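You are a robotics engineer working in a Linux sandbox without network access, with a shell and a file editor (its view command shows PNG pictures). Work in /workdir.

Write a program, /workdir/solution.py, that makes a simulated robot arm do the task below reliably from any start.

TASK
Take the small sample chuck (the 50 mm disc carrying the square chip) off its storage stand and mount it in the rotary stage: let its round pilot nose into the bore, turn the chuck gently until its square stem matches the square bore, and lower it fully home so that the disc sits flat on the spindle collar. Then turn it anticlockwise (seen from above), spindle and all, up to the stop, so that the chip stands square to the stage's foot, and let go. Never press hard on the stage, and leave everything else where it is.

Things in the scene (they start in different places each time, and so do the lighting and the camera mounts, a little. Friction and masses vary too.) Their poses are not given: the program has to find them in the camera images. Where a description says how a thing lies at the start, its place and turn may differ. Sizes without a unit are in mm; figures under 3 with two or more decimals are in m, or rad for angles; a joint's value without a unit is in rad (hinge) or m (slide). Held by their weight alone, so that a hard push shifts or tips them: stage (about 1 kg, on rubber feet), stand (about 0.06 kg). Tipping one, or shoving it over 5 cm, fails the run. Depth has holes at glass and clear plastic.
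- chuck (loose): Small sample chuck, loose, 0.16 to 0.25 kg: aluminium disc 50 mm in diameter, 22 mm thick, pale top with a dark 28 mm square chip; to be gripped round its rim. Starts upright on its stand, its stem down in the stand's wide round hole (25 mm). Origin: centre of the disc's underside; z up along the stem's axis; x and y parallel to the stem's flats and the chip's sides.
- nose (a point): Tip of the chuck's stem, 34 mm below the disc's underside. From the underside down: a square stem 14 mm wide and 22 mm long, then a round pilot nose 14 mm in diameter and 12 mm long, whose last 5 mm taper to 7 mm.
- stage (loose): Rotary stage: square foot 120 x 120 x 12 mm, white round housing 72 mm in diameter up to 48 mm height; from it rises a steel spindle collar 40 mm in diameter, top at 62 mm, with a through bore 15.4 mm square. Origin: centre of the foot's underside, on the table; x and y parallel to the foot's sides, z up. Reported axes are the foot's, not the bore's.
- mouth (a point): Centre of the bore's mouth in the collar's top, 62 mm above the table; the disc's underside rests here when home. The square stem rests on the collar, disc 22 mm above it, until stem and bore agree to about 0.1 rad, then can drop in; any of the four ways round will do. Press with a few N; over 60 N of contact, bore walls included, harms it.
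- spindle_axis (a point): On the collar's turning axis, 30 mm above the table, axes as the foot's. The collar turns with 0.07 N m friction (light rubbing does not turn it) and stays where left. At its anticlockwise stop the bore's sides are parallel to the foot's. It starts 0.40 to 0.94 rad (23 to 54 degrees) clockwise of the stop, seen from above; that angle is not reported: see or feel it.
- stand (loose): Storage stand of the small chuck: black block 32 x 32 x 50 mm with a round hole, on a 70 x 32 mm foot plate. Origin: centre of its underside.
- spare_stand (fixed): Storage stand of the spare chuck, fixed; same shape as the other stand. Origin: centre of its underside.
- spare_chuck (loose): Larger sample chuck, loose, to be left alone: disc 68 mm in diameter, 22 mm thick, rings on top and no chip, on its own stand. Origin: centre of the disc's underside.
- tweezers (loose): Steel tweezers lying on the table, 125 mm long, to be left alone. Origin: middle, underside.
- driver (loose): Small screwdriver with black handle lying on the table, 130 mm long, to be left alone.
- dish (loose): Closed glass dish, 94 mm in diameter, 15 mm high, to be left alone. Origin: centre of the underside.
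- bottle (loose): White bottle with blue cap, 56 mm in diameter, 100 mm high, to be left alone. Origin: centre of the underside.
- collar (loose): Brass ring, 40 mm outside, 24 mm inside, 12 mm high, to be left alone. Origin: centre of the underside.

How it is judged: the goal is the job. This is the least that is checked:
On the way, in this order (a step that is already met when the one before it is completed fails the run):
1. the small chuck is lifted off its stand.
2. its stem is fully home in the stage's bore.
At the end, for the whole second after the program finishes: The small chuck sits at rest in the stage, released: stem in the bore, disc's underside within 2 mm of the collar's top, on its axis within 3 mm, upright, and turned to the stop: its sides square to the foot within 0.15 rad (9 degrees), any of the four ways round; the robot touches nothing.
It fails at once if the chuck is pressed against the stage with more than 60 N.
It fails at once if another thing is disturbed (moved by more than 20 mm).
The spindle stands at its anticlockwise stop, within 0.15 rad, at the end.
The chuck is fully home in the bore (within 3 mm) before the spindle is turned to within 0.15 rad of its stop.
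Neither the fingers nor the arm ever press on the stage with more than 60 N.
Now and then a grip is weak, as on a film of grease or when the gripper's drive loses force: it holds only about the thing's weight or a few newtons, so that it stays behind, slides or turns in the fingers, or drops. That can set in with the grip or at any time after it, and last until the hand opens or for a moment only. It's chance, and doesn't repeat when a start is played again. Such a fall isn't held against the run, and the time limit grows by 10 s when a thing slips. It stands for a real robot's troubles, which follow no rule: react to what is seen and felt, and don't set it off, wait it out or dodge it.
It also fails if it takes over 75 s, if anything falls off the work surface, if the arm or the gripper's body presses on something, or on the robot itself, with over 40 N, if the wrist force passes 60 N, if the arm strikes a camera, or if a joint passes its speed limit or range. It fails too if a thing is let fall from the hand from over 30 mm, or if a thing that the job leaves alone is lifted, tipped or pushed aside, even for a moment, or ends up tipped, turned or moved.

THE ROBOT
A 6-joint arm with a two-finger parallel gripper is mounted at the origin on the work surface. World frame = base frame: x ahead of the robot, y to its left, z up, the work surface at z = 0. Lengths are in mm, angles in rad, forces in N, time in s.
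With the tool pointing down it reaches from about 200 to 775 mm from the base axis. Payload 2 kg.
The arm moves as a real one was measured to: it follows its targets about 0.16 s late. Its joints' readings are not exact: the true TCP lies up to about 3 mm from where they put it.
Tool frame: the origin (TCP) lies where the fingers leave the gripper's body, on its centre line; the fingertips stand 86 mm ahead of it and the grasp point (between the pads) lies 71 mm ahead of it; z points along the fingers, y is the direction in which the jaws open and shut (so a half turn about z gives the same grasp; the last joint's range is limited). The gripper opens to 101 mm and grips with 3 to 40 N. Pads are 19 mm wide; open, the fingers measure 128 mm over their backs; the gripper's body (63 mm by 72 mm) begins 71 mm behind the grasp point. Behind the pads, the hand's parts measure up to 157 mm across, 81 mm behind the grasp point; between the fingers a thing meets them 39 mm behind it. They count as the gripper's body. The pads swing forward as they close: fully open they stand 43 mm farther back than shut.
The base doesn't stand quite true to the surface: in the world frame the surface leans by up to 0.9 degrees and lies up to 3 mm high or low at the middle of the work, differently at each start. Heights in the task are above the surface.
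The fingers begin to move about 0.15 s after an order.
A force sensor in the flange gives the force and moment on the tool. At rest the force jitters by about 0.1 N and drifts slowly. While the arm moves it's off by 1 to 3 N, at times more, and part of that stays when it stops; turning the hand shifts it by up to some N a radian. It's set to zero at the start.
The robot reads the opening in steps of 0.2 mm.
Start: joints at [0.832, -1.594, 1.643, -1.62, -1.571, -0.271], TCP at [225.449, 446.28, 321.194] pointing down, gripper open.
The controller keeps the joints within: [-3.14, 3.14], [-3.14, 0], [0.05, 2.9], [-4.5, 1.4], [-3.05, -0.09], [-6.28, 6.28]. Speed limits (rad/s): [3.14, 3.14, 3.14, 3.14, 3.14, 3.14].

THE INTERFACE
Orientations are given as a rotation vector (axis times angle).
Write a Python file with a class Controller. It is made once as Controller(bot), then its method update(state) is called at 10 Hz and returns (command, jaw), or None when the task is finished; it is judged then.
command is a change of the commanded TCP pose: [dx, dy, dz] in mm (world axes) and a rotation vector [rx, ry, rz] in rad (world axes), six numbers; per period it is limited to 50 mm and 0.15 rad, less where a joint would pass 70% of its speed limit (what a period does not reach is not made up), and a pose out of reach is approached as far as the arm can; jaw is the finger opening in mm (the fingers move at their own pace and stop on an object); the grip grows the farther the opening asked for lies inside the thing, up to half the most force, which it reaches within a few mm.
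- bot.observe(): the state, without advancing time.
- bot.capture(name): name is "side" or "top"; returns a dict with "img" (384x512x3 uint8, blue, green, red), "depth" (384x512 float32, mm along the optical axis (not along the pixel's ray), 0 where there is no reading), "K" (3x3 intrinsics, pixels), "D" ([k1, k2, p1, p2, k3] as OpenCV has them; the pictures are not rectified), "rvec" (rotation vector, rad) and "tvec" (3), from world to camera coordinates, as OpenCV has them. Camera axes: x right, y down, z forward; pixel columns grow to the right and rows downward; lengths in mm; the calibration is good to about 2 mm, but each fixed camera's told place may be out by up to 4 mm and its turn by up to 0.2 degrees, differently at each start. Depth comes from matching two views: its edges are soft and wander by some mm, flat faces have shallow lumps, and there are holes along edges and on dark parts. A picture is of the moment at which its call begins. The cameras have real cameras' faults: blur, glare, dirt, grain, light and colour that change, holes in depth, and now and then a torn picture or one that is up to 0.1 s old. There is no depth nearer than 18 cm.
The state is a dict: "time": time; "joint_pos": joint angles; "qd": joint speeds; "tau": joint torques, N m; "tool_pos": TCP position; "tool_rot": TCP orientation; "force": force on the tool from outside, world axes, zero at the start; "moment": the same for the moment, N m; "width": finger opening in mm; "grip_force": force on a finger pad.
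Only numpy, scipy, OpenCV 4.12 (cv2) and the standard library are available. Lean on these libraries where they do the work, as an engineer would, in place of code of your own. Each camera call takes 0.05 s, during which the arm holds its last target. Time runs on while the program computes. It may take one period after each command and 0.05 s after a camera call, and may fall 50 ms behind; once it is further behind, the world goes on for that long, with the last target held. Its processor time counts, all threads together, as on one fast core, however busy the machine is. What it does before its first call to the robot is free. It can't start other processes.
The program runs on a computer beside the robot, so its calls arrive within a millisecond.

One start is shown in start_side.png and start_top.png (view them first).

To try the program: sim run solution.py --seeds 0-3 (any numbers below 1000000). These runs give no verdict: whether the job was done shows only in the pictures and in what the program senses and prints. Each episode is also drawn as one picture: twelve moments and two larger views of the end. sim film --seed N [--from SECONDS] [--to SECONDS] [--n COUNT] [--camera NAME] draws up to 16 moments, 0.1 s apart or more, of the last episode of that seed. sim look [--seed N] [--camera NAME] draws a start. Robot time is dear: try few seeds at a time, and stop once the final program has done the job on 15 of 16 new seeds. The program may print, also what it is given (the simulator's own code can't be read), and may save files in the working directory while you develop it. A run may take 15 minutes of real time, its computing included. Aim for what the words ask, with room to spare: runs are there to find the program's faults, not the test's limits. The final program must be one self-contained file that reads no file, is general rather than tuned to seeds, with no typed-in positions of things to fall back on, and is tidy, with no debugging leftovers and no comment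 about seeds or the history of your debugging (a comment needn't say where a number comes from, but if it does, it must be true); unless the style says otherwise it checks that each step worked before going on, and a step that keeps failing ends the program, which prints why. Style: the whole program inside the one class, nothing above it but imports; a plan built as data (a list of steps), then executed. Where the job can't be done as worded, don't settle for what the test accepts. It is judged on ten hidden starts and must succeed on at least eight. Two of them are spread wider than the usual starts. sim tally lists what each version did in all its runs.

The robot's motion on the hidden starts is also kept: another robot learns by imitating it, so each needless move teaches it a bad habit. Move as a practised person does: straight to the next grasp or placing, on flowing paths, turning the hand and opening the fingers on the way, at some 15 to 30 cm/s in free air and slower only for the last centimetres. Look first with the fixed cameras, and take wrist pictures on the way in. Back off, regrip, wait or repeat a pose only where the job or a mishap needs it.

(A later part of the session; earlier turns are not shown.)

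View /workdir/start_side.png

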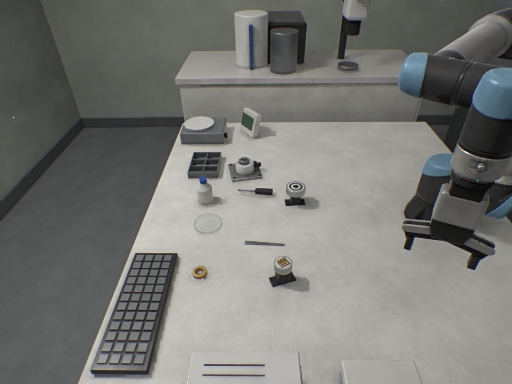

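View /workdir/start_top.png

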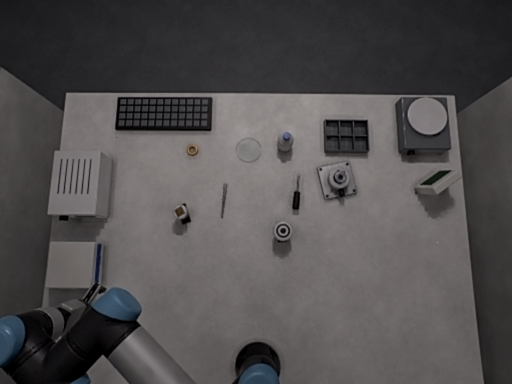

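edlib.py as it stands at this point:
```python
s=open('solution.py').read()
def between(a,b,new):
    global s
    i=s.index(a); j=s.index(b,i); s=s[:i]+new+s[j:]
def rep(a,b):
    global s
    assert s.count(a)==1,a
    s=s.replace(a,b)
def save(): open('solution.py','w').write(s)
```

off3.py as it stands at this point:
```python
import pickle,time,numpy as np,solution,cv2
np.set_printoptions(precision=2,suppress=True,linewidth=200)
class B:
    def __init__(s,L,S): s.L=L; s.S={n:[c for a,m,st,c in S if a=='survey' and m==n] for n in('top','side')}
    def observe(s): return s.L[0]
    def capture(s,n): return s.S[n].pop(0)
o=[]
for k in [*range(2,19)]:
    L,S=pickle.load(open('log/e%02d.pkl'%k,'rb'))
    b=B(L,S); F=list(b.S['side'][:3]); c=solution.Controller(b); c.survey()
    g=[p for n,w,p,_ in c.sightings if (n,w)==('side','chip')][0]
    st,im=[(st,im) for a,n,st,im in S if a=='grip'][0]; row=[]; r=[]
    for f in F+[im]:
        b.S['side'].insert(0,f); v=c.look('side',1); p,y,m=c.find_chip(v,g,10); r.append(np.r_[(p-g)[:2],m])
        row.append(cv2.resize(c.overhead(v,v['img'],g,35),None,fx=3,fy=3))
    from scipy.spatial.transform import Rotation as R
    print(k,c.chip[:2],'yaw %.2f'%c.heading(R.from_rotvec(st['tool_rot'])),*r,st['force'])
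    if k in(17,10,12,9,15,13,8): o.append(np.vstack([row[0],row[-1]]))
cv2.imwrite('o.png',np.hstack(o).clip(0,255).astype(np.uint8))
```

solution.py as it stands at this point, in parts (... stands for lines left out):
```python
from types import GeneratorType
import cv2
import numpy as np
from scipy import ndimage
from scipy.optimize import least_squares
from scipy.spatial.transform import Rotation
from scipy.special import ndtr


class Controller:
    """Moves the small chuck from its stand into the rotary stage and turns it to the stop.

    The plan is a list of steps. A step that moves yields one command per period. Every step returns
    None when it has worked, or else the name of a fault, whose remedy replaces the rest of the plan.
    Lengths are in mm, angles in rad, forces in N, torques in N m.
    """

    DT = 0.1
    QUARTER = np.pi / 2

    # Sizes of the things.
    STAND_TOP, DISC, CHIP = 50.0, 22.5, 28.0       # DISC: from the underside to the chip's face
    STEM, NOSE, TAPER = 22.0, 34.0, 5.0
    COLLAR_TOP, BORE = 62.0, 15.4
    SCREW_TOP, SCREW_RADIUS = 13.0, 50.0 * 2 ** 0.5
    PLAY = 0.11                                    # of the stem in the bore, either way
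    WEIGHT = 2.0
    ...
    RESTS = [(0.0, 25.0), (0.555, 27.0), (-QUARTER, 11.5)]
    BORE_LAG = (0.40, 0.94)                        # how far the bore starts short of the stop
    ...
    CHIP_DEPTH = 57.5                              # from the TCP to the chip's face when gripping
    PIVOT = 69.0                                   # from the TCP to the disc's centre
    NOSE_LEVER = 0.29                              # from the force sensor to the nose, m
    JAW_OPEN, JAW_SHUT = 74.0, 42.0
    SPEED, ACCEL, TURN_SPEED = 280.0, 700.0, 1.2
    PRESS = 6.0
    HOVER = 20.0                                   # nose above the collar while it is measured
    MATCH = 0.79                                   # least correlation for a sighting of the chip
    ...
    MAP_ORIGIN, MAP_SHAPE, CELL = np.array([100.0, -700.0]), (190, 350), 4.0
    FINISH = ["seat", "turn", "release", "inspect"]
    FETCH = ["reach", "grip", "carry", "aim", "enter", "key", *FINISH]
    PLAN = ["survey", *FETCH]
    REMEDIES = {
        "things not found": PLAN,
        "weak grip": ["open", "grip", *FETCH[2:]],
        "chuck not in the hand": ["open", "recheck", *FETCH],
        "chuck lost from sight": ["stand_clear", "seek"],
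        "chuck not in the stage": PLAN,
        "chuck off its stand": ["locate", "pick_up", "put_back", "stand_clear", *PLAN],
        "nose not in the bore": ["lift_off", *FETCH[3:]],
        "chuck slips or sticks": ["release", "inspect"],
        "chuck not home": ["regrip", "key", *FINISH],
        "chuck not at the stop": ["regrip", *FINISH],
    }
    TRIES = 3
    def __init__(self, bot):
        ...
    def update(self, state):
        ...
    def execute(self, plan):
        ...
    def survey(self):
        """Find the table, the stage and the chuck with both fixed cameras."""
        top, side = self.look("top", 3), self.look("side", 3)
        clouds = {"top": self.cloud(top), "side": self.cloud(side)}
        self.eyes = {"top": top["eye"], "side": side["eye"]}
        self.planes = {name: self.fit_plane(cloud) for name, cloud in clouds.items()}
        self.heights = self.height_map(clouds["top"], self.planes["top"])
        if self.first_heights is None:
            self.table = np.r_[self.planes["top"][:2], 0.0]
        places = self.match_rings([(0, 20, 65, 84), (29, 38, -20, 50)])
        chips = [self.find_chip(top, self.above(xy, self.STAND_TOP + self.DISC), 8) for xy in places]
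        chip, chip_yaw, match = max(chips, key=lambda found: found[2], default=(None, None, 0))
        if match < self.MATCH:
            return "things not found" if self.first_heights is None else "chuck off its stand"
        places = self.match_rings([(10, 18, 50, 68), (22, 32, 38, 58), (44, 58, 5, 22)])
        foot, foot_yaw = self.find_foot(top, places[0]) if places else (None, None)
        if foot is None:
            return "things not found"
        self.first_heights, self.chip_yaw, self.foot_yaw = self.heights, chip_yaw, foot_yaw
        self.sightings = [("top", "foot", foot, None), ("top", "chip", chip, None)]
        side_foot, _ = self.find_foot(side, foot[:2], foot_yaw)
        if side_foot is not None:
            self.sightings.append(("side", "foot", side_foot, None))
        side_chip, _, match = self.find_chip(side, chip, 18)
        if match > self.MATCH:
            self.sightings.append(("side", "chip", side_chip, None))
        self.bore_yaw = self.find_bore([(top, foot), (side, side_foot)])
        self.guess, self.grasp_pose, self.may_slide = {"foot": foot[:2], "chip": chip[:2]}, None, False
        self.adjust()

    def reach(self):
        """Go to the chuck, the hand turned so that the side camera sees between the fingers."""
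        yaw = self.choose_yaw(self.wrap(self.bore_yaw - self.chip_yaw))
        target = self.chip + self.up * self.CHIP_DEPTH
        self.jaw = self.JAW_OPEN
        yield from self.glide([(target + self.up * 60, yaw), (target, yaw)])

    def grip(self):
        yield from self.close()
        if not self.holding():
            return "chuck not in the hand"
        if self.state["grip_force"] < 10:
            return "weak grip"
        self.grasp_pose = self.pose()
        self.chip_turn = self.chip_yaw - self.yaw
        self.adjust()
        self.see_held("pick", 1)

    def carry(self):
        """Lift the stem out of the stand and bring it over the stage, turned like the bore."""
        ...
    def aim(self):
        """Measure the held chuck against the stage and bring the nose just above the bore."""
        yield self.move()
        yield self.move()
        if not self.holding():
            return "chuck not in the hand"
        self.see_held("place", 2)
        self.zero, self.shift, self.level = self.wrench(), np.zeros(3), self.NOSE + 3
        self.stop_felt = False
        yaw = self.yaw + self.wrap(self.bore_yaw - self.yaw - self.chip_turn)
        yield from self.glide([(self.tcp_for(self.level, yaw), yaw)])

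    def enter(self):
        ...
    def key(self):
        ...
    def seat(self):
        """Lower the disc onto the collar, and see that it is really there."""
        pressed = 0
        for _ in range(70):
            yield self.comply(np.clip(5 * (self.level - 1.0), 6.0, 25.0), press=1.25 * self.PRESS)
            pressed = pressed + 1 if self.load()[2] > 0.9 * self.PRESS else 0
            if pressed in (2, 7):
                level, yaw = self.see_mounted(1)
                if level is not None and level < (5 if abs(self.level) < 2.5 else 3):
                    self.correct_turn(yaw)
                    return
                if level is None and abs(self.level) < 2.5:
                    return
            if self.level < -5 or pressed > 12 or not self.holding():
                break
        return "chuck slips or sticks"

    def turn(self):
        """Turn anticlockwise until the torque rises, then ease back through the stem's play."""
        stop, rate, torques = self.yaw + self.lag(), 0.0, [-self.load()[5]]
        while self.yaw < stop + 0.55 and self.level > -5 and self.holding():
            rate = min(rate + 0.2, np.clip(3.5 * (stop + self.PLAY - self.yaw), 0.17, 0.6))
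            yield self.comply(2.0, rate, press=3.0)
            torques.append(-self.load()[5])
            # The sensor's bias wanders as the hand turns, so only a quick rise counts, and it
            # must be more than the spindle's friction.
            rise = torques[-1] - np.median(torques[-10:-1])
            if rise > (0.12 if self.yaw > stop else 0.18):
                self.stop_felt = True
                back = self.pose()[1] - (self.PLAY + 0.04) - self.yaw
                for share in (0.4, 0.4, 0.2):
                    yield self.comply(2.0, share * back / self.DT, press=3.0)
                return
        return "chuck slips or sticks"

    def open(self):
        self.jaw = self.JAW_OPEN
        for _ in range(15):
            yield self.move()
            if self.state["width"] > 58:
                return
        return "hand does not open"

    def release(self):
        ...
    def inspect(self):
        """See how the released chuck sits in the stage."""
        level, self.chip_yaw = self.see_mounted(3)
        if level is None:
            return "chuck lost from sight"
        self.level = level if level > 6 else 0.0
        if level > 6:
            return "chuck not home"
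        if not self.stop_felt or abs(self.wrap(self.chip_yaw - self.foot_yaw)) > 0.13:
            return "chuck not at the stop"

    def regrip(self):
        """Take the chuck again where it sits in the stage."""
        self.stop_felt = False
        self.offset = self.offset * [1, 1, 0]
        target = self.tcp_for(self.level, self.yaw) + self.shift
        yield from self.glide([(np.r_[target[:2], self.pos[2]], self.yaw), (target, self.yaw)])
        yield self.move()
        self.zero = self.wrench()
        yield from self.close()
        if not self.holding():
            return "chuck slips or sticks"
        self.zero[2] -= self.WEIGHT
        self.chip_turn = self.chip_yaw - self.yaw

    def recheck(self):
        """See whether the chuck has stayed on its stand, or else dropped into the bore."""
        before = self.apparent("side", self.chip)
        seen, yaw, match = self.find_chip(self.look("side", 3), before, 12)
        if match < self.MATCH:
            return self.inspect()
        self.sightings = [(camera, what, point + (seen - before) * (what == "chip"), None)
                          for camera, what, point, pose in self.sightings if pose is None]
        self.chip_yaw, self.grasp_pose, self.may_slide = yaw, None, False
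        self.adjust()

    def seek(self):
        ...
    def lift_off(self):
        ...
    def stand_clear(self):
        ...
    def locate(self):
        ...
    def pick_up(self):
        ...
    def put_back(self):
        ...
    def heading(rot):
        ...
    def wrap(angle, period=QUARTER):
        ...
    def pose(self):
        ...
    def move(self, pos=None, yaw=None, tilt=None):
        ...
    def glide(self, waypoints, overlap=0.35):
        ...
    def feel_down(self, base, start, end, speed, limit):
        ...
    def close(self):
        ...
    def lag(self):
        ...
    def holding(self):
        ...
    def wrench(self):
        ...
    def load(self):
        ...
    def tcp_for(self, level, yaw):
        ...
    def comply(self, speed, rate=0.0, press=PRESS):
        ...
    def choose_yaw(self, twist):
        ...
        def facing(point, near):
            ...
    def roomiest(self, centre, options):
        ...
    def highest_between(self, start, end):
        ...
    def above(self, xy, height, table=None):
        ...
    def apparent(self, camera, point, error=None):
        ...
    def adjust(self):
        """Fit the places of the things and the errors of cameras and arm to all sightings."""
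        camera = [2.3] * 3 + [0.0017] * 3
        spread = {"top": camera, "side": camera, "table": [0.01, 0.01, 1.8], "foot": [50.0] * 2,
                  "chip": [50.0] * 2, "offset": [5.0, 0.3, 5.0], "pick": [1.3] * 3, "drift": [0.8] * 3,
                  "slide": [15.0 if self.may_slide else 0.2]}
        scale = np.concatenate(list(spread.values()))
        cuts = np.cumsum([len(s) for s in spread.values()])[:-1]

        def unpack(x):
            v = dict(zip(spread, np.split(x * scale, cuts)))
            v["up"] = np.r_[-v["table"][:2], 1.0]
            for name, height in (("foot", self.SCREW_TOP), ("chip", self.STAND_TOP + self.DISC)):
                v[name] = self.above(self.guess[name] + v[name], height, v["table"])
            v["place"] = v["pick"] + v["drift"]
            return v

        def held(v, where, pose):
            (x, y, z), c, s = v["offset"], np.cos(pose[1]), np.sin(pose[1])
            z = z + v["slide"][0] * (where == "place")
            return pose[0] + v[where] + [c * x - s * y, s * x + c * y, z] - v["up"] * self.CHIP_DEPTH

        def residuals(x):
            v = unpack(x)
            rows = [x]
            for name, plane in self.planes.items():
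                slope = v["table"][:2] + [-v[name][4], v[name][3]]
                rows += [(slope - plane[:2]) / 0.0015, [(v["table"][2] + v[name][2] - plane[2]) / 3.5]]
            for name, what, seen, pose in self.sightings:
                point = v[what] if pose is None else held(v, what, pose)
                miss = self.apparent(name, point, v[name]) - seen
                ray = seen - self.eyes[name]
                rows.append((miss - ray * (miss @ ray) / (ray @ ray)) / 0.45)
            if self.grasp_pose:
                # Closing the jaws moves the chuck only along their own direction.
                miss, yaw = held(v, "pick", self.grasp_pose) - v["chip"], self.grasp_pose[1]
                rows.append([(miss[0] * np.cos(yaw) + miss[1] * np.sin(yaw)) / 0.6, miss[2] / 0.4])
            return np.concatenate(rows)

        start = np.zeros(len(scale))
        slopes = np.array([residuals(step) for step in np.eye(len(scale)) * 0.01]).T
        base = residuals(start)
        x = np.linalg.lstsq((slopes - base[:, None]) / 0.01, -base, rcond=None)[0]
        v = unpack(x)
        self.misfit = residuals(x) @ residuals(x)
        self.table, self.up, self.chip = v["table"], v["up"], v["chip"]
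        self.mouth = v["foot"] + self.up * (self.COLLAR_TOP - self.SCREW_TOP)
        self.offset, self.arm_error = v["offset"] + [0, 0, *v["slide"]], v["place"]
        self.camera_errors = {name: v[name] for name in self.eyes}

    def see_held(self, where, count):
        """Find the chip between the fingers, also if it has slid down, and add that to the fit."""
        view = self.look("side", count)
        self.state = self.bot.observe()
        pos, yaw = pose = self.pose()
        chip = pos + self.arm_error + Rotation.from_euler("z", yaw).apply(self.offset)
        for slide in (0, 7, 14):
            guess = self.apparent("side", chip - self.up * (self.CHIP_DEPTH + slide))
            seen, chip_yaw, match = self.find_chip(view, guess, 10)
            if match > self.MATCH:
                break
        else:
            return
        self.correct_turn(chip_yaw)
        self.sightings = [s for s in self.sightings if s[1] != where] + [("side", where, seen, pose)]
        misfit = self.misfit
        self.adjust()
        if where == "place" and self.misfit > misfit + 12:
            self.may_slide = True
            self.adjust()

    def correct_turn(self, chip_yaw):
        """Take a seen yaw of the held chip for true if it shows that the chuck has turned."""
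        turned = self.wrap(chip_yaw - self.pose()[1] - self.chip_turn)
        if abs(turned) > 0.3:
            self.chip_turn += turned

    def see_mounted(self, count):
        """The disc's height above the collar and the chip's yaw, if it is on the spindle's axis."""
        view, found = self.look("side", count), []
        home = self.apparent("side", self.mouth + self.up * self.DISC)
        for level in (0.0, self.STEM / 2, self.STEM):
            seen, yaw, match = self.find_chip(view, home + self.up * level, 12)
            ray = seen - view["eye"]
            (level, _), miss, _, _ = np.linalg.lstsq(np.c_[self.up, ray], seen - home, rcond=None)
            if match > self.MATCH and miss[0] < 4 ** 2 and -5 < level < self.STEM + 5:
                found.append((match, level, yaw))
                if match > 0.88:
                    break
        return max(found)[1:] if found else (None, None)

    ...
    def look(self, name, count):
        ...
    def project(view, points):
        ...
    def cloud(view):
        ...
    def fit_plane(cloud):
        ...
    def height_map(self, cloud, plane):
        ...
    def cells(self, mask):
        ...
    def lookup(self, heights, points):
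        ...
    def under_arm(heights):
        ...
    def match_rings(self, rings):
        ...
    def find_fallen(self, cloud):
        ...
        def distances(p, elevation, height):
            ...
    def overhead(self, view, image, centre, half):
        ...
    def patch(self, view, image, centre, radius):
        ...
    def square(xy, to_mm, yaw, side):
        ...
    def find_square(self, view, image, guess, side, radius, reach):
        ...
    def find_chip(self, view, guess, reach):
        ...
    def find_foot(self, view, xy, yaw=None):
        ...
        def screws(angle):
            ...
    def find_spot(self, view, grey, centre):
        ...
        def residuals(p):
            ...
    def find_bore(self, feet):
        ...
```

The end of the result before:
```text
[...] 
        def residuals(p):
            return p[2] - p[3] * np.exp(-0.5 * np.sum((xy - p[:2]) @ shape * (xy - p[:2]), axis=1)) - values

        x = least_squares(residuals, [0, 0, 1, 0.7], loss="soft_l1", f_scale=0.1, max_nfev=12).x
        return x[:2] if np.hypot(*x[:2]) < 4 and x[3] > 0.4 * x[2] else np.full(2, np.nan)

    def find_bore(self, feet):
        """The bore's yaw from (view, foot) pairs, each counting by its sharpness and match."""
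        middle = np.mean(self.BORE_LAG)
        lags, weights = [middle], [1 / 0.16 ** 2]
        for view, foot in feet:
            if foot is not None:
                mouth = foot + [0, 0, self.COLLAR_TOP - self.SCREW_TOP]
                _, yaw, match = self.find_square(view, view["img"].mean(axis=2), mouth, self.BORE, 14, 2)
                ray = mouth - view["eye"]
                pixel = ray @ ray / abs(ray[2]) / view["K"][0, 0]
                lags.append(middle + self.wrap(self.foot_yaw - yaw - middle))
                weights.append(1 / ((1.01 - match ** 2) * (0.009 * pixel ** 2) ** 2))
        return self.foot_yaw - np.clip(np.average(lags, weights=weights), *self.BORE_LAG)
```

```bash
cd /workdir; cat > ed.py <<'E'
from edlib import *
between('    # Sizes of the things.','    FINISH =','''    # The things.
    STAND_TOP, DISC, CHIP = 50.0, 22.5, 28.0       # DISC: from the underside to the chip's face
    STEM, NOSE, TAPER = 22.0, 34.0, 5.0            # STEM and NOSE: their ends, below the disc
    COLLAR_TOP, BORE = 62.0, 15.4
    SCREW_TOP, SCREW_RADIUS = 13.0, 50.0 * 2 ** 0.5
    BORE_LAG = (0.40, 0.94)                        # how far the bore starts short of the stop
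    PLAY = 0.11                                    # of the stem in the bore, either way
    WEIGHT = 2.0                                   # of the chuck
    # How a fallen chuck rests, as (elevation of its axis, height of its disc's centre): on its
    # rim, on rim and nose, on its face.
    RESTS = [(0.0, 25.0), (0.555, 27.0), (-QUARTER, 11.5)]

    # The hand.
    CHIP_DEPTH, PIVOT = 57.5, 69.0                 # from the TCP to the held chip and disc's centre
    NOSE_LEVER = 0.29                              # from the force sensor to the nose, m
    JAW_OPEN, JAW_SHUT = 74.0, 42.0
    SPEED, ACCEL, TURN_SPEED = 280.0, 700.0, 1.2
    PRESS = 6.0                                    # on the collar while feeling for the bore
    HOVER = 20.0                                   # nose above the collar while it is measured

    # Vision.
    MATCH = 0.79                                   # least correlation for a sighting of the chip
    MAP_ORIGIN, MAP_SHAPE, CELL = np.array([100.0, -700.0]), (190, 350), 4.0   # the height map

''')
rep('''    Lengths are in mm,''','''    `level` is the height of the disc's underside above the collar, and `shift` is the sideways
    correction found by touch. Lengths are in mm,''')
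rep('''        if self.state["grip_force"] < 10:
            return "weak grip"
        self.grasp_pose''','''        self.grasp_pose''')
rep('''        self.see_held("pick", 1)
''','''        self.see_held("pick", 1)
        if self.state["grip_force"] < 10:
            return "weak grip"
''')
rep('''    def grip(self):
''','''    def grip(self):
        """Close on the rim and see where that has moved the chuck."""
''')
rep('''        camera = [2.3] * 3''','''        # The unknowns' prior spreads. "offset" is the chip's place in the hand, "pick" the arm's
        # error at the stand, and "drift" how that error differs at the stage.
        camera = [2.3] * 3''')
rep('''        start = np.zeros(len(scale))
''','''        # The unknowns are small, so one linearised step solves for them.
        start = np.zeros(len(scale))
''')
rep('''    def recheck(self):''','''    def recheck(self):''')
rep('''    def open(self):''','''    def open(self):''')
save()
E
python3 ed.py; sed -n '/def locate/,/def see_held/p' solution.py; awk 'length>110' solution.py
cat >> inj.txt <<'E'
    def inspect(s):
        r=super().inspect(); v=s.look('side',2); f,y=s.find_foot(v,s.apparent('side',s.mouth-s.up*49)[:2],s.foot_yaw)
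        f0=[p for n,w,p,_ in s.sightings if (n,w)==('side','foot')]
        if f is not None and f0: print('foot moved',(f-f0[0])[:2].round(1))
        return r
E
(cat solution.py dbg.txt inj.txt; echo MODE=2) > dev.py; sim run dev.py --seeds 33-35 | grep -v drawn
```

```text
    def locate(self):
        """Find the fallen chuck, and let it roll to rest."""
        before, misses = None, 0
        for _ in range(25):
            cloud = self.cloud(self.look("top", 3))
            self.heights = self.height_map(cloud, self.planes["top"])
            self.fallen = self.find_fallen(cloud)
            misses = 0 if self.fallen else misses + 1
            if misses > 3:
                break
            if before and self.fallen and np.linalg.norm(self.fallen[0] - before[0]) < 1.5:
                return
            before = self.fallen
            for _ in range(4):
                yield self.move()
        return "chuck not found at rest on its side"

    def pick_up(self):
        """Grip the fallen chuck across its rim, the hand tilted towards the chip's side."""
        centre, heading, elevation = self.fallen
        yaw = self.yaw + self.wrap(heading - self.yaw, np.pi)
        sign, swing = np.sign(np.cos(yaw - heading)), self.QUARTER - elevation
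        choice = self.roomiest(centre, [(yaw, sign * share * swing, abs(share - 0.5))
                                        for share in (0.3, 0.4, 0.5, 0.6)])
        if choice is None:
            return "chuck cannot be picked up"
        _, tilt = choice
        self.upright_tilt = tilt - sign * swing
        target = centre + self.up * self.PIVOT
        self.jaw = self.JAW_OPEN
        yield from self.glide([(target + self.up * 110, yaw, tilt), (target + self.up * 45, yaw, tilt)])
        left = yield from self.feel_down(target, 45, 0, 40, 8)
        if left < 8:
            yield from self.close()
        if not self.holding():
            yield from self.open()
            return "chuck lost from sight"

    def put_back(self):
        """Swing the chuck upright and set it on its stand, where it can be gripped from above."""
        centre = self.chip - self.up * (self.PIVOT - self.CHIP_DEPTH)
        choice = self.roomiest(centre, [(self.yaw + turn, self.upright_tilt, abs(turn) / 3)
                                        for turn in np.linspace(-np.pi, np.pi, 25)])
        if choice is None:
            return "no room beside the stand"
        yaw, tilt = choice
        target = centre + self.up * self.PIVOT
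        high = target + self.up * 90
        yield from self.glide([(np.r_[self.pos[:2], high[2]], self.yaw), (high, yaw, tilt)])
        around = np.array([[1, 0, 0], [-1, 0, 0], [0, 1, 0], [0, -1, 0]])
        spots, level, nose_in = [target, *(target + 9 * around)], self.NOSE + 6, False
        while spots:
            spot = spots.pop(0)
            yield from self.glide([(np.r_[self.pos[:2], max(spot[2] + level, self.pos[2])], yaw),
                                   (spot + self.up * level, yaw)], 0.2)
            left = yield from self.feel_down(spot, level, -6, 15, 5)
            if left < 10 or not self.holding():
                return (yield from self.open())
            if left < self.STEM + 5 and not nose_in:
                # Only the stem's corners are caught on the hole's rim.
                spots, level, nose_in = list(spot + 4.5 * around), left + 5, True
        return "nose not in the stand"

    # ---------------------------------------------------------------- motion and touch

    @staticmethod
    def heading(rot):
        x, y, _ = rot.apply([1.0, 0.0, 0.0])
        return np.arctan2(y, x)

    @staticmethod
    def wrap(angle, period=QUARTER):
        return (angle + period / 2) % period - period / 2

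    def pose(self):
        """The TCP's position and yaw as the joints report them."""
        yaw = self.heading(Rotation.from_rotvec(self.state["tool_rot"]))
        return np.array(self.state["tool_pos"]), self.yaw + self.wrap(yaw - self.yaw, 2 * np.pi)

    def move(self, pos=None, yaw=None, tilt=None):
        """The command for a pose: the TCP at `pos`, square to the table, then tilted about the pads."""
        self.pos = self.pos if pos is None else pos
        self.yaw = self.yaw if yaw is None else yaw
        self.tilt = self.tilt if tilt is None else tilt
        lean = Rotation.from_rotvec(np.cross([0.0, 0.0, 1.0], self.up))
        rot = lean * Rotation.from_euler("ZYX", [self.yaw, self.tilt, np.pi])
        tcp = self.pos - self.PIVOT * (lean.apply([0, 0, 1]) + rot.apply([0, 0, 1]))
        command = np.r_[tcp - self.tcp, (rot * self.rot.inv()).as_rotvec()]
        self.tcp, self.rot = tcp, rot
        return command, self.jaw

    def glide(self, waypoints, overlap=0.35):
        """Pass (position, yaw[, tilt]) waypoints in strokes that overlap to round the corners."""
        points = np.array([np.r_[(*point, self.tilt)][:5] for point in [(self.pos, self.yaw), *waypoints]])
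        strokes = np.diff(points, axis=0)
        length = np.linalg.norm(strokes[:, :3], axis=1)
        peak = np.clip(np.sqrt(length * self.ACCEL), 1.0, self.SPEED)
        spans = np.max([length / peak + peak / self.ACCEL,
                        1.5 * abs(strokes[:, 3]) / self.TURN_SPEED,
                        2.2 * abs(strokes[:, 4]) / self.TURN_SPEED], axis=0).clip(0.3)
        ramps = np.minimum(self.SPEED / self.ACCEL, spans / 2)
        shared = np.minimum(overlap, 0.8 * np.minimum(spans[:-1], spans[1:]))
        starts = np.r_[0.0, np.cumsum(spans[:-1] - shared)]
        total = starts[-1] + spans[-1]
        for t in np.linspace(0, total, int(np.ceil(total / self.DT)) + 1)[1:]:
            a, b, c, d = np.maximum(t - starts - [0 * spans, ramps, spans - ramps, spans], 0) ** 2 / 2
            point = points[0] + (a - b - c + d) / (ramps * (spans - ramps)) @ strokes
            yield self.move(point[:3], *point[3:])

    def feel_down(self, base, start, end, speed, limit):
        """Lower the hand between two heights over `base` until it meets something; the height left."""
        yield self.move()
        yield self.move()
        free = self.state["force"][2]
        for height in np.linspace(start, end, int((start - end) / (speed * self.DT)) + 1)[1:]:
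            yield self.move(base + self.up * height)
            if self.state["force"][2] - free > limit:
                height += speed * 1.5 * self.DT
                yield self.move(base + self.up * height)
                break
        return height

    def close(self):
        self.jaw = self.JAW_SHUT
        for _ in range(8):
            yield self.move()
            if self.state["grip_force"] > 10:
                break
        yield self.move()

    def lag(self):
        """How far the held chuck is clockwise of square to the foot."""
        return self.wrap(self.foot_yaw - self.yaw - self.chip_turn - 0.55) + 0.55

    def holding(self):
        return 46 < self.state["width"] < 54

    def wrench(self):
        return np.r_[self.state["force"], self.state["moment"]]

    def load(self):
        """Contact force and moment; the sideways force comes from the moment, which is quieter."""
        load = self.wrench() - self.zero
        load[:2] = np.array([-load[4], load[3]]) / self.NOSE_LEVER
        return load

    def tcp_for(self, level, yaw):
        """Where the TCP holds the chuck on the spindle's axis, its disc `level` above the collar."""
        held = Rotation.from_euler("z", yaw).apply(self.offset) - self.up * self.CHIP_DEPTH
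        return self.mouth + self.up * (level + self.DISC) - held - self.arm_error

    def comply(self, speed, rate=0.0, press=PRESS):
        """One period of lowering and turning that yields to the contact forces."""
        load = self.load()
        side = np.linalg.norm(load[:2])
        if side > 0.5:
            self.shift[:2] += load[:2] / side * min(0.12 * (side - 0.5), 0.5)
        if load[2] < (0.6 if speed < 15 else 1.0) * press:
            self.level -= speed * self.DT / (2 if side > 3 else 1)
        else:
            reached = self.level + (self.pose()[0] - self.pos) @ self.up
            self.level = max(self.level, reached - 0.6)
            self.level += np.clip(0.025 * (load[2] - press), -speed * self.DT, 1.0)
        yaw = self.yaw + rate * self.DT
        return self.move(self.tcp_for(self.level, yaw) + self.shift, yaw)

    def choose_yaw(self, twist):
        """A grasp that is open to the side camera here and at the stage, and clear of neighbours."""
        def facing(point, near):
            x, y = self.eyes["side"][:2] - point[:2]
            return near + self.wrap(np.arctan2(y, x) - near, np.pi)

        here = facing(self.chip, self.yaw)
        there = facing(self.mouth, here)
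        centre = self.chip - self.up * (self.PIVOT - self.CHIP_DEPTH)
        options = [(yaw, 0.0, (yaw - here) ** 2 + 1.5 * (yaw + twist - there) ** 2)
                   for yaw in here + np.linspace(-self.QUARTER, self.QUARTER, 61)]
        return (self.roomiest(centre, options) or min(options, key=lambda option: option[2]))[0]

    def roomiest(self, centre, options):
        """Of (yaw, tilt, cost) grasps about a point, the best that is in reach and hits nothing."""
        # Boxes round the open hand: (half thickness, from and to sideways, from and to backwards).
        boxes = [(12, 36, 56, -8, 25), (16, 36, 72, 25, 60), (36, 0, 72, 65, 200), (60, 0, 60, 200, 345)]
        hand = np.concatenate([np.mgrid[-t:t:5j, y0:y1:5j, z0:z1:7j].reshape(3, -1).T
                               for t, y0, y1, z0, z1 in boxes])
        hand = np.r_[hand, hand * [1, -1, 1]]
        heights = ndimage.median_filter(self.heights * ~self.under_arm(self.heights), 3)
        ranked = []
        for yaw, tilt, cost in options:
            rot = Rotation.from_euler("ZY", [yaw, tilt])
            points = centre + rot.apply(hand)
            room = np.min(points[:, 2] - self.above(centre, 0)[2] - self.lookup(heights, points))
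            wrist = np.linalg.norm((centre + rot.apply([0, 0, 345]))[:2])
            if room > 0 and 250 < wrist < 820:
                ranked.append((cost + 0.1 * max(0, 8 - room), yaw, tilt))
        return min(ranked)[1:] if ranked else None

    def highest_between(self, start, end):
        """The height to clear on the straight way between two places."""
        tall = self.heights > self.COLLAR_TOP
        cells, way = self.cells(tall) - start, end - start
        along = np.clip(cells @ way / (way @ way), 0, 1)
        near = np.linalg.norm(cells - np.outer(along, way), axis=1) < 40
        near &= np.linalg.norm(cells, axis=1) > 36
        return min(self.heights[tall][near].max(initial=self.COLLAR_TOP), 110.0)

    # ---------------------------------------------------------------- estimation

    def above(self, xy, height, table=None):
        """The point `height` above the table (slope in x, slope in y, height at x = 500)."""
        table = self.table if table is None else table
        return np.r_[xy[:2], table @ [xy[0] - 500, xy[1], 1] + height]

    def apparent(self, camera, point, error=None):
        """Where a camera that is not quite at its told pose puts a point."""
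        error = self.camera_errors[camera] if error is None else error
        return point + error[:3] + np.cross(error[3:], point - self.eyes[camera])

    def adjust(self):
        """Fit the places of the things and the errors of cameras and arm to all sightings."""
        # The unknowns' prior spreads. "offset" is the chip's place in the hand, "pick" the arm's
        # error at the stand, and "drift" how that error differs at the stage.
        camera = [2.3] * 3 + [0.0017] * 3
        spread = {"top": camera, "side": camera, "table": [0.01, 0.01, 1.8], "foot": [50.0] * 2,
                  "chip": [50.0] * 2, "offset": [5.0, 0.3, 5.0], "pick": [1.3] * 3, "drift": [0.8] * 3,
                  "slide": [15.0 if self.may_slide else 0.2]}
        scale = np.concatenate(list(spread.values()))
        cuts = np.cumsum([len(s) for s in spread.values()])[:-1]

        def unpack(x):
            v = dict(zip(spread, np.split(x * scale, cuts)))
            v["up"] = np.r_[-v["table"][:2], 1.0]
            for name, height in (("foot", self.SCREW_TOP), ("chip", self.STAND_TOP + self.DISC)):
                v[name] = self.above(self.guess[name] + v[name], height, v["table"])
            v["place"] = v["pick"] + v["drift"]
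            return v

        def held(v, where, pose):
            (x, y, z), c, s = v["offset"], np.cos(pose[1]), np.sin(pose[1])
            z = z + v["slide"][0] * (where == "place")
            return pose[0] + v[where] + [c * x - s * y, s * x + c * y, z] - v["up"] * self.CHIP_DEPTH

        def residuals(x):
            v = unpack(x)
            rows = [x]
            for name, plane in self.planes.items():
                slope = v["table"][:2] + [-v[name][4], v[name][3]]
                rows += [(slope - plane[:2]) / 0.0015, [(v["table"][2] + v[name][2] - plane[2]) / 3.5]]
            for name, what, seen, pose in self.sightings:
                point = v[what] if pose is None else held(v, what, pose)
                miss = self.apparent(name, point, v[name]) - seen
                ray = seen - self.eyes[name]
                rows.append((miss - ray * (miss @ ray) / (ray @ ray)) / 0.45)
            if self.grasp_pose:
                # Closing the jaws moves the chuck only along their own direction.
                miss, yaw = held(v, "pick", self.grasp_pose) - v["chip"], self.grasp_pose[1]
                rows.append([(miss[0] * np.cos(yaw) + miss[1] * np.sin(yaw)) / 0.6, miss[2] / 0.4])
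            return np.concatenate(rows)

        # The unknowns are small, so one linearised step solves for them.
        start = np.zeros(len(scale))
        slopes = np.array([residuals(step) for step in np.eye(len(scale)) * 0.01]).T
        base = residuals(start)
        x = np.linalg.lstsq((slopes - base[:, None]) / 0.01, -base, rcond=None)[0]
        v = unpack(x)
        self.misfit = residuals(x) @ residuals(x)
        self.table, self.up, self.chip = v["table"], v["up"], v["chip"]
        self.mouth = v["foot"] + self.up * (self.COLLAR_TOP - self.SCREW_TOP)
        self.offset, self.arm_error = v["offset"] + [0, 0, *v["slide"]], v["place"]
        self.camera_errors = {name: v[name] for name in self.eyes}

    def see_held(self, where, count):
seed 33: ran (20.74 s, 0.29 s of it while the program computed)
  peaks (forces smoothed over 0.04 s; joint_speed as a share of its limit): {'wrist_N': 10.54, 'joint_speed': 0.37}
  printed:
    /workdir/log/e32.pkl
    mounted -1.4819260229680398 -0.44960352983069884
    14.1 s, turn: chuck slips or sticks
    mounted -1.204666234226756 -0.7618489417112992
    foot moved [-0.5 -0.9]
    15.0 s, inspect: chuck not at the stop
    mounted -1.2887530754021046 0.47616110649391086
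    mounted -0.09508207611404139 0.030431166690177536
    The chuck is home and turned to the stop.
    shift [-0.27525766  0.28035006  0.        ] level 0.0
seed 34: ran (22.73 s, 0.38 s of it while the program computed)
  peaks (forces smoothed over 0.04 s; joint_speed as a share of its limit): {'wrist_N': 11.69, 'joint_speed': 0.27}
  printed:
    /workdir/log/e31.pkl
    mounted 0.7438569466280607 -0.5531151748792142
    14.8 s, turn: chuck slips or sticks
    mounted 0.8790658338899761 -0.4961788017645796
    foot moved [-0.3 -1.2]
    15.9 s, inspect: chuck not at the stop
    mounted 0.46024964992260814 -0.30484832871421075
    mounted 0.4320691397747642 0.04412449804161955
    foot moved [-0.3 -1.1]
    The chuck is home and turned to the stop.
    shift [4.00856077 1.21935613 0.        ] level 0.0
seed 35: ran (24.3 s, 0.35 s of it while the program computed)
  peaks (forces smoothed over 0.04 s; joint_speed as a share of its limit): {'wrist_N': 9.65, 'joint_speed': 0.2}
  printed:
    /workdir/log/e33.pkl
    4.7 s, carry: chuck not in the hand
    mounted 1.2004373677424551 -0.45067457999896254
    17.0 s, turn: chuck slips or sticks
    mounted 1.0525475951916985 -0.3672656390934532
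    foot moved [-0.3 -1.3]
    18.1 s, inspect: chuck not at the stop
    mounted None None
    mounted 0.8780330330757127 0.01523645716868094
    foot moved [-0.3 -1.3]
    The chuck is home and turned to the stop.
    shift [2.87976847 0.18130612 0.        ] level 0.0
3 run
```

```bash
cd /workdir; cat > ed.py <<'E'
from edlib import *
between('    def correct_turn','    def see_mounted','')
rep('        self.correct_turn(chip_yaw)\n','')
rep('seen, chip_yaw, match = self.find_chip(view, guess, 10)','seen, _, match = self.find_chip(view, guess, 10)')
rep('''                    self.correct_turn(yaw)
''','')
rep('level, yaw = self.see_mounted(1)','level, _ = self.see_mounted(1)')
between('        stop, rate, torques =','            yield self.comply(2.0, rate','''        # After a regrip the chip's angle is known only roughly, so all the way is felt slowly.
        stop = self.yaw + (0.0 if self.regripped else self.lag())
        last = stop + (1.3 if self.regripped else 0.5)
        rate, torques = 0.0, [-self.load()[5]]
        while self.yaw < last and self.level > -5 and self.holding():
            rate = min(rate + 0.2, np.clip(3.5 * (stop + self.PLAY - self.yaw), 0.19, 0.6))
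''')
rep('''        self.stop_felt = False
        self.offset''','''        self.stop_felt, self.regripped = False, True
        self.offset''')
rep('''        self.stop_felt = False
        yaw =''','''        self.stop_felt, self.regripped = False, False
        yaw =''')
rep('self.foot_yaw)) > 0.13','self.foot_yaw)) > 0.18')
between('    """Moves the small','    DT = 0.1','''    """Moves the small chuck from its stand into the rotary stage and turns it to the stop.

    The plan is a list of steps. A step that moves yields one command per period. Every step returns
    None when it has worked, or else the name of a fault, whose remedy replaces the rest of the plan.

    `level` is the height of the disc's underside above the collar, and `shift` is the sideways
    correction found by touch. Lengths are in mm, angles in rad, forces in N, torques in N m.
    """

''')
save()
E
python3 ed.py; cat > off5.py <<'E'
exec(open('off3.py').read().split('o=[]')[0])
for k in [2,4,5,6,9,16,25,26,27,29,31,33]:
    L,S=pickle.load(open('log/e%02d.pkl'%k,'rb'))
    b=B(L,S); F=b.S['side'][:3]; c=solution.Controller(b); c.survey(); f0=[p for n,w,p,_ in c.sightings if (n,w)==('side','foot')][0]
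    r=[]
    for fr in(F,[im for a,n,st,im in S if a=='inspect'][-3:]):
        b.S['side']=list(fr); v=c.look('side',3); A=c.foot_yaw+(np.arange(4)+.5)*np.pi/2
        r.append(np.array([c.find_spot(v,v['img'].mean(2),f0+[70.7*np.cos(a),70.7*np.sin(a),0]) for a in A]))
    print(k,(r[1]-r[0]).ravel())
E
python3 off5.py; sim run solution.py --seeds 100-107 | grep -v drawn
```

```text
2 [-0.01 -0.03 -0.01  0.05  0.5   1.56 -0.01  0.01]
4 [ 0.    0.06  0.11 -0.02  0.39  0.03 -0.84  0.31]
5 [-0.18 -0.06 -0.29  0.21   nan   nan  0.07  0.11]
6 [-0.12 -0.05  0.01 -0.42  0.11 -0.65  0.01  0.16]
9 [-0.13  0.87  0.05  0.33  0.06  0.49 -0.07  0.15]
16 [ 0.06  0.07  0.02  0.38 -0.06  0.45 -0.04  0.23]
25 [ 0.04 -0.05 -0.04 -0.04   nan   nan -0.16  2.01]
26 [ 0.02  0.1   0.01  0.02  0.15 -0.02  0.11 -0.3 ]
27 [-0.01  0.13 -0.02  0.11 -0.1   0.33 -0.15  0.21]
29 [-0.06  0.14 -0.18  0.24 -0.31  0.16  0.02  0.14]
31 [-0.04  0.13 -0.2   0.13 -0.43  0.14  0.01  0.2 ]
33 [-0.31 -0.87  0.39 -0.22  0.16  0.2  -0.19 -0.1 ]
seed 100: ran (14.65 s, 0.3 s of it while the program computed)
  peaks (forces smoothed over 0.04 s; joint_speed as a share of its limit): {'wrist_N': 9.63, 'joint_speed': 0.4}
  printed:
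    The chuck is home and turned to the stop.
seed 101: ran (14.72 s, 0.28 s of it while the program computed)
  peaks (forces smoothed over 0.04 s; joint_speed as a share of its limit): {'wrist_N': 7.9, 'joint_speed': 0.3}
  printed:
    The chuck is home and turned to the stop.
seed 102: ran (15.37 s, 0.33 s of it while the program computed)
  peaks (forces smoothed over 0.04 s; joint_speed as a share of its limit): {'wrist_N': 8.8, 'joint_speed': 0.3}
  printed:
    The chuck is home and turned to the stop.
seed 103: ran (15.78 s, 0.33 s of it while the program computed)
  peaks (forces smoothed over 0.04 s; joint_speed as a share of its limit): {'wrist_N': 7.76, 'joint_speed': 0.34}
  printed:
    The chuck is home and turned to the stop.
seed 104: ran (16.82 s, 0.27 s of it while the program computed)
  peaks (forces smoothed over 0.04 s; joint_speed as a share of its limit): {'wrist_N': 5.56, 'joint_speed': 0.34}
  printed:
    The chuck is home and turned to the stop.
seed 105: ran (14.24 s, 0.29 s of it while the program computed)
  peaks (forces smoothed over 0.04 s; joint_speed as a share of its limit): {'wrist_N': 8.57, 'joint_speed': 0.27}
  printed:
    The chuck is home and turned to the stop.
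seed 106: ran (15.11 s, 0.26 s of it while the program computed)
  peaks (forces smoothed over 0.04 s; joint_speed as a share of its limit): {'wrist_N': 8.71, 'joint_speed': 0.23}
  printed:
    The chuck is home and turned to the stop.
seed 107: ran (14.54 s, 0.29 s of it while the program computed)
  peaks (forces smoothed over 0.04 s; joint_speed as a share of its limit): {'wrist_N': 15.78, 'joint_speed': 0.25}
  printed:
    The chuck is home and turned to the stop.
8 run
```

```bash
cd /workdir; sim run solution.py --seeds 108-115 | grep -v drawn; sim tally | tail -4; python3 - <<'E'
import cv2,glob,numpy as np
o=[]
for s in range(100,116):
    im=cv2.imread(glob.glob('pics/film_*_%d.png'%s)[0])[675:,600:]
    t=cv2.resize(im[100:400,130:430],None,fx=1.6,fy=1.6,interpolation=cv2.INTER_CUBIC); cv2.putText(t,str(s),(5,20),0,.7,(0,0,255),2); o.append(t)
cv2.imwrite('o.png',np.vstack([np.hstack(o[i:i+4]) for i in range(0,16,4)]))
E
```

View /workdir/o.png

```text
seed 108: ran (14.89 s, 0.34 s of it while the program computed)
  peaks (forces smoothed over 0.04 s; joint_speed as a share of its limit): {'wrist_N': 9.69, 'joint_speed': 0.25}
  printed:
    The chuck is home and turned to the stop.
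seed 109: ran (15.23 s, 0.28 s of it while the program computed)
  peaks (forces smoothed over 0.04 s; joint_speed as a share of its limit): {'wrist_N': 7.49, 'joint_speed': 0.3}
  printed:
    The chuck is home and turned to the stop.
seed 110: ran (14.58 s, 0.33 s of it while the program computed)
  peaks (forces smoothed over 0.04 s; joint_speed as a share of its limit): {'wrist_N': 6.21, 'joint_speed': 0.33}
  printed:
    The chuck is home and turned to the stop.
seed 111: ran (14.77 s, 0.33 s of it while the program computed)
  peaks (forces smoothed over 0.04 s; joint_speed as a share of its limit): {'wrist_N': 11.76, 'joint_speed': 0.3}
  printed:
    The chuck is home and turned to the stop.
seed 112: ran (16.0 s, 0.35 s of it while the program computed)
  peaks (forces smoothed over 0.04 s; joint_speed as a share of its limit): {'wrist_N': 11.22, 'joint_speed': 0.28}
  printed:
    The chuck is home and turned to the stop.
seed 113: ran (15.29 s, 0.34 s of it while the program computed)
  peaks (forces smoothed over 0.04 s; joint_speed as a share of its limit): {'wrist_N': 10.19, 'joint_speed': 0.22}
  printed:
    The chuck is home and turned to the stop.
seed 114: ran (15.32 s, 0.28 s of it while the program computed)
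  peaks (forces smoothed over 0.04 s; joint_speed as a share of its limit): {'wrist_N': 9.08, 'joint_speed': 0.29}
  printed:
    The chuck is home and turned to the stop.
seed 115: ran (14.83 s, 0.28 s of it while the program computed)
  peaks (forces smoothed over 0.04 s; joint_speed as a share of its limit): {'wrist_N': 11.83, 'joint_speed': 0.32}
  printed:
    The chuck is home and turned to the stop.
8 run
version 10, dev.py: 2 runs, on seeds 32-33; peak wrist force 9 N, highest fall 0 mm, largest shift of a thing to be left alone 0 mm
version 11, dev.py: 2 runs, on seeds 34-35; peak wrist force 12 N, highest fall 0 mm, largest shift of a thing to be left alone 0 mm
version 12, dev.py: 3 runs, on seeds 33-35; peak wrist force 12 N, highest fall 0 mm, largest shift of a thing to be left alone 0 mm
version 13, solution.py as it stands: 16 runs, on seeds 100-115; peak wrist force 16 N, highest fall 0 mm, largest shift of a thing to be left alone 1 mm
```

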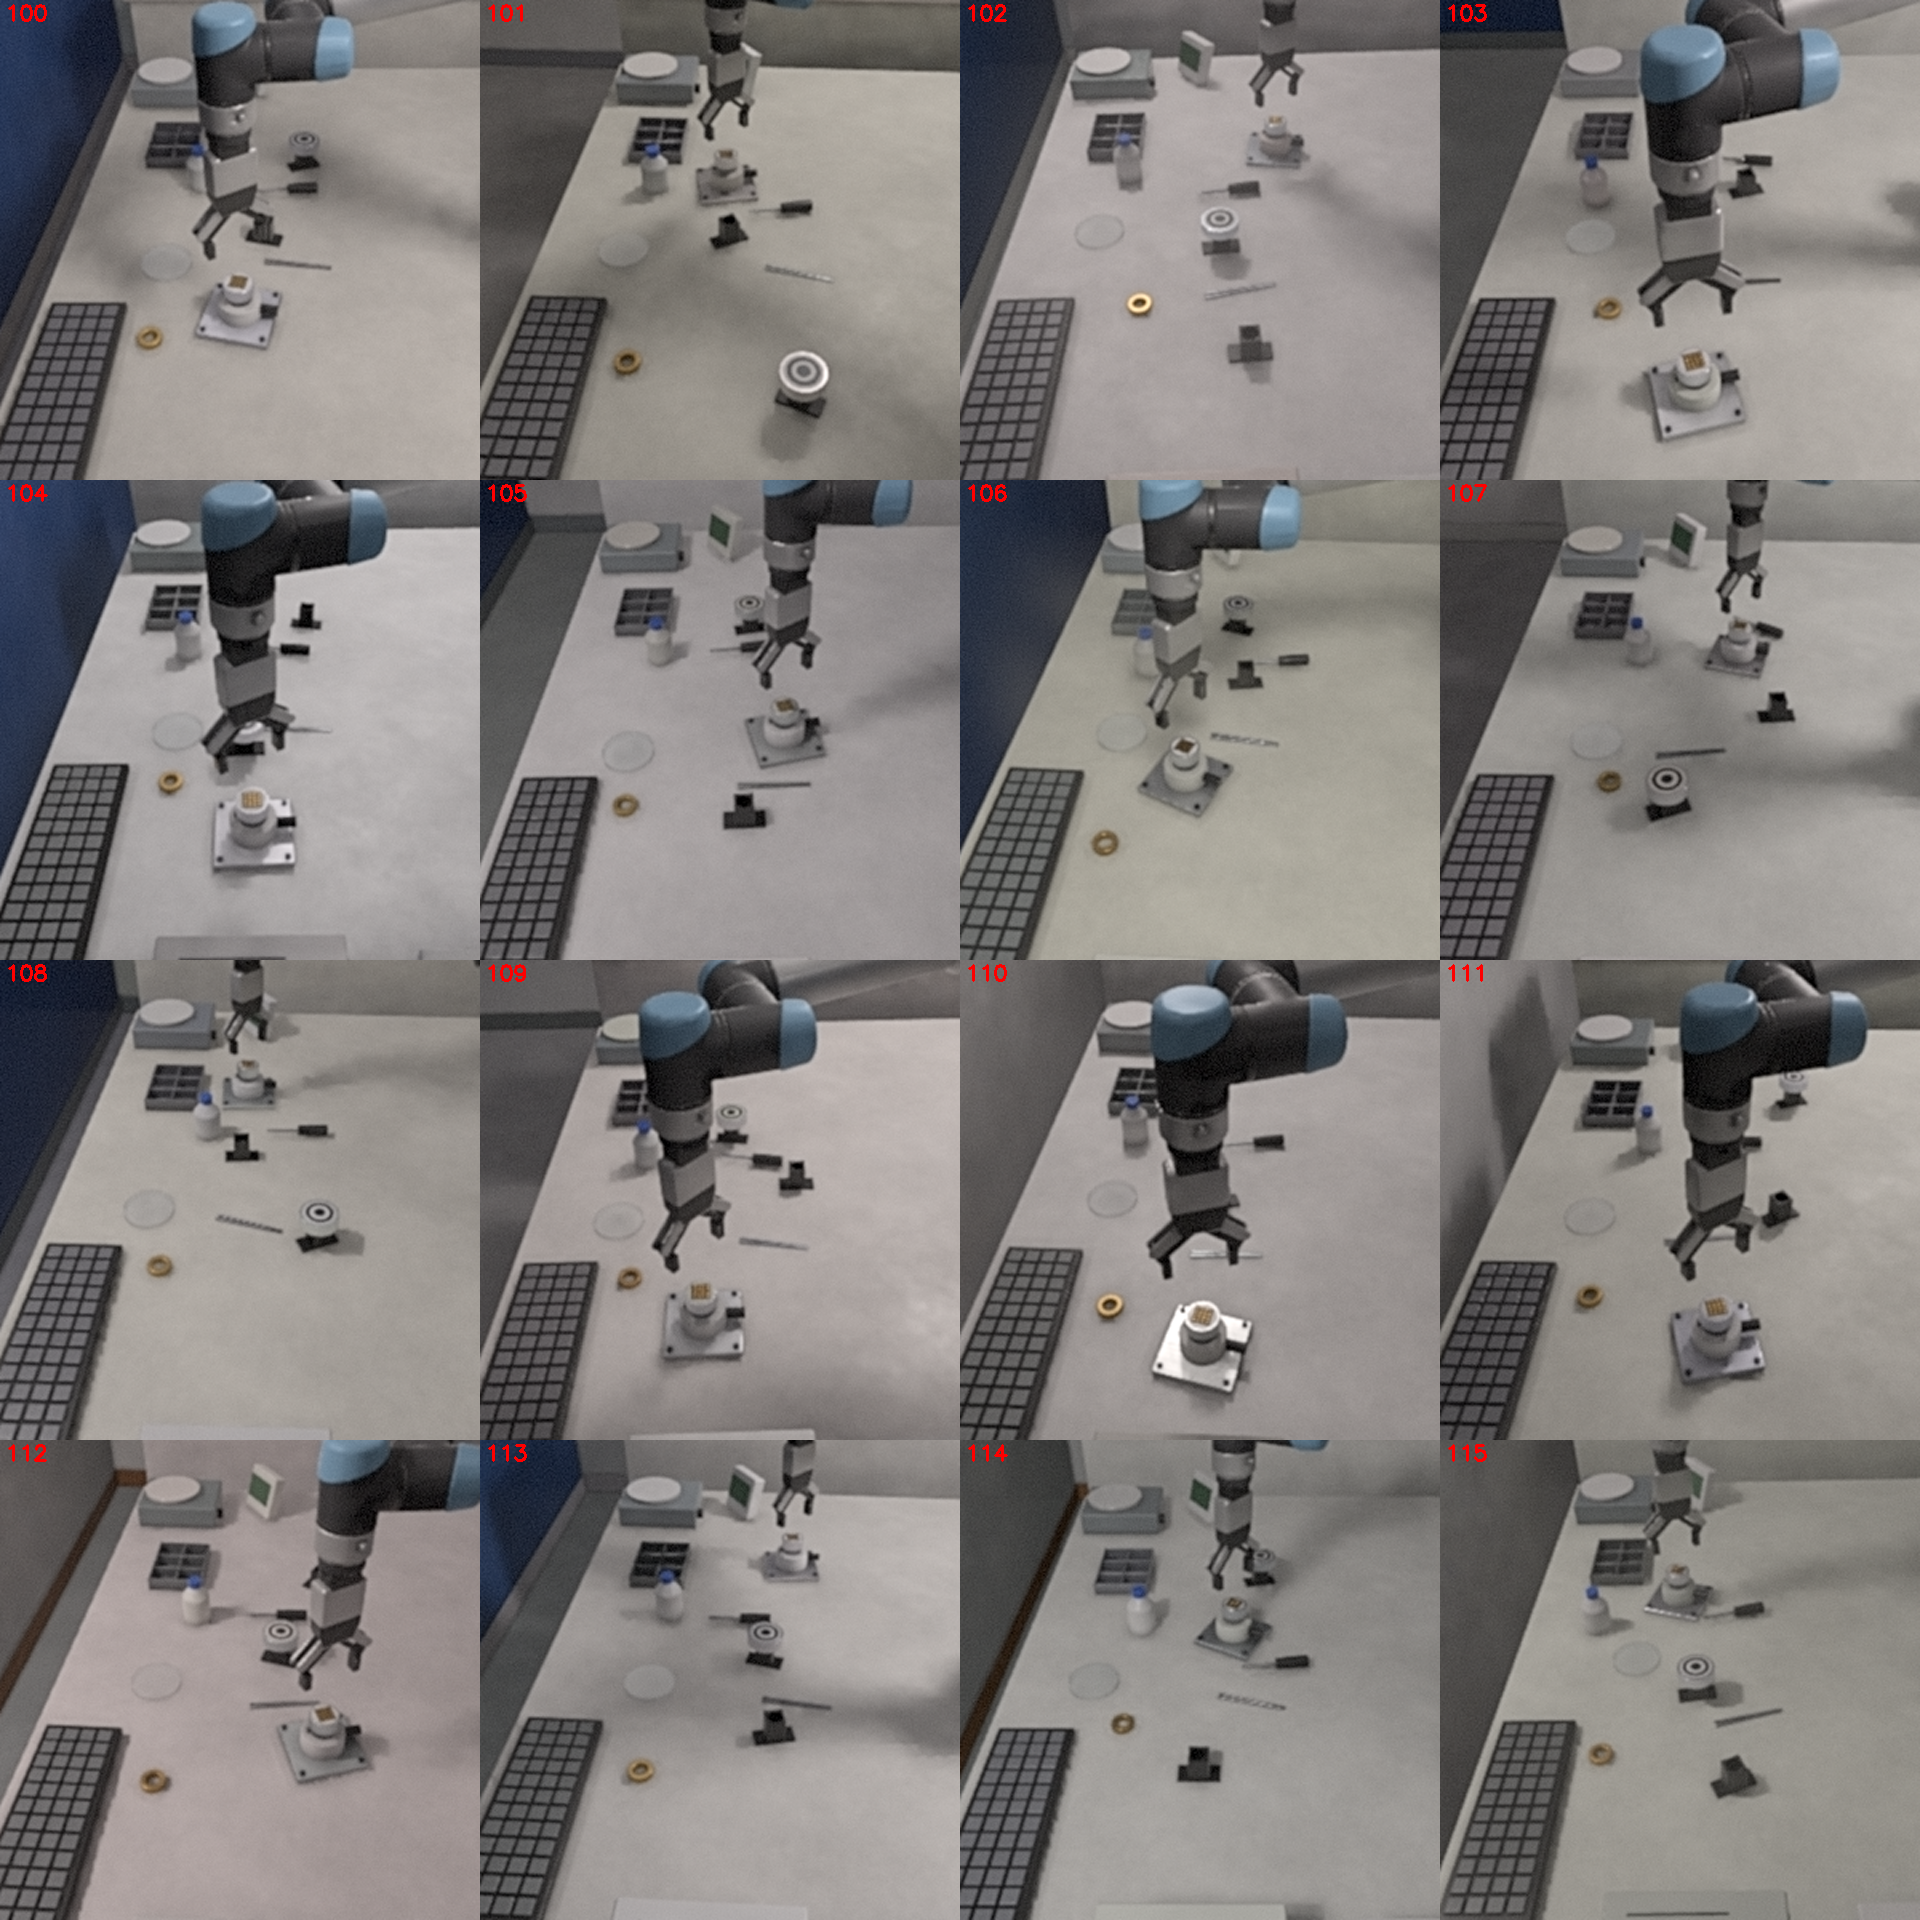

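```bash
cd /workdir; (cat solution.py dbg.txt inj.txt; echo MODE=2) > dev.py; sim run dev.py --seeds 33-34 | grep -v drawn; sim tally; grep -n "print\|seed" solution.py; wc -l solution.py; mkdir -p dev_files; mv data log *.txt o.png o2.png $(ls *.py | grep -v '^solution.py') dev_files/; ls
```

```text
seed 33: ran (22.08 s, 0.33 s of it while the program computed)
  peaks (forces smoothed over 0.04 s; joint_speed as a share of its limit): {'wrist_N': 9.97, 'joint_speed': 0.37}
  printed:
    /workdir/log/e35.pkl
    mounted -1.5481861098342575 -0.4483497560236793
    13.5 s, turn: chuck slips or sticks
    mounted -1.2161693695769165 -0.7841184494289839
    foot moved [-0.5 -1. ]
    14.4 s, inspect: chuck not at the stop
    mounted -1.3886739737945246 -0.7505457587731683
    mounted -0.5629400667183089 0.034804319001496165
    foot moved [-0.3 -0.5]
    The chuck is home and turned to the stop.
    shift [-0.21975745  0.27920761  0.        ] level 0.0
seed 34: ran (23.87 s, 0.42 s of it while the program computed)
  peaks (forces smoothed over 0.04 s; joint_speed as a share of its limit): {'wrist_N': 11.73, 'joint_speed': 0.27}
  printed:
    /workdir/log/e34.pkl
    mounted 0.8237962258711935 -0.5510419564439646
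    14.2 s, turn: chuck slips or sticks
    mounted 0.8814282769922298 -0.5011983425925028
    foot moved [-0.3 -1.1]
    15.3 s, inspect: chuck not at the stop
    mounted 0.6179545194068466 -0.3145204577997287
    mounted 0.5586351516779343 0.04933814229941991
    foot moved [-0.1 -1.1]
    The chuck is home and turned to the stop.
    shift [3.97338296 1.08944203 0.        ] level 0.0
2 run
versions 1-2: 12 runs
version 3, exp.py: 1 runs, on seeds 2; peak wrist force 5 N, highest fall 0 mm, largest shift of a thing to be left alone 4 mm
version 4, dev.py: 4 runs, on seeds 0-3; peak wrist force 18 N, highest fall 0 mm, largest shift of a thing to be left alone 4 mm
version 5, dev.py: 8 runs, on seeds 4-11; peak wrist force 16 N, highest fall 0 mm, largest shift of a thing to be left alone 3 mm
version 6, dev.py: 6 runs, on seeds 20-25; peak wrist force 7 N, highest fall 76 mm, largest shift of a thing to be left alone 69 mm
version 7, dev.py: 4 runs, on seeds 21-24; peak wrist force 68 N, highest fall 67 mm, largest shift of a thing to be left alone 56 mm
version 8, dev.py: 5 runs, on seeds 20-24; peak wrist force 14 N, highest fall 65 mm, largest shift of a thing to be left alone 164 mm
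version 9, dev.py: 2 runs, on seeds 30-31; peak wrist force 12 N, highest fall 0 mm, largest shift of a thing to be left alone 0 mm
version 10, dev.py: 2 runs, on seeds 32-33; peak wrist force 9 N, highest fall 0 mm, largest shift of a thing to be left alone 0 mm
version 11, dev.py: 2 runs, on seeds 34-35; peak wrist force 12 N, highest fall 0 mm, largest shift of a thing to be left alone 0 mm
version 12, dev.py: 3 runs, on seeds 33-35; peak wrist force 12 N, highest fall 0 mm, largest shift of a thing to be left alone 0 mm
version 13, solution.py as it stands: 16 runs, on seeds 100-115; peak wrist force 16 N, highest fall 0 mm, largest shift of a thing to be left alone 1 mm
version 14, dev.py: 2 runs, on seeds 33-34; peak wrist force 12 N, highest fall 0 mm, largest shift of a thing to be left alone 0 mm
88:                print(f"{self.state['time']:.1f} s, {step}: {fault}")
90:                    print(f"Giving up: {fault}")
93:        print("The chuck is home and turned to the stop.")
849 solution.py
dev_files
pics
solution.py
start_side.png
start_top.png
```

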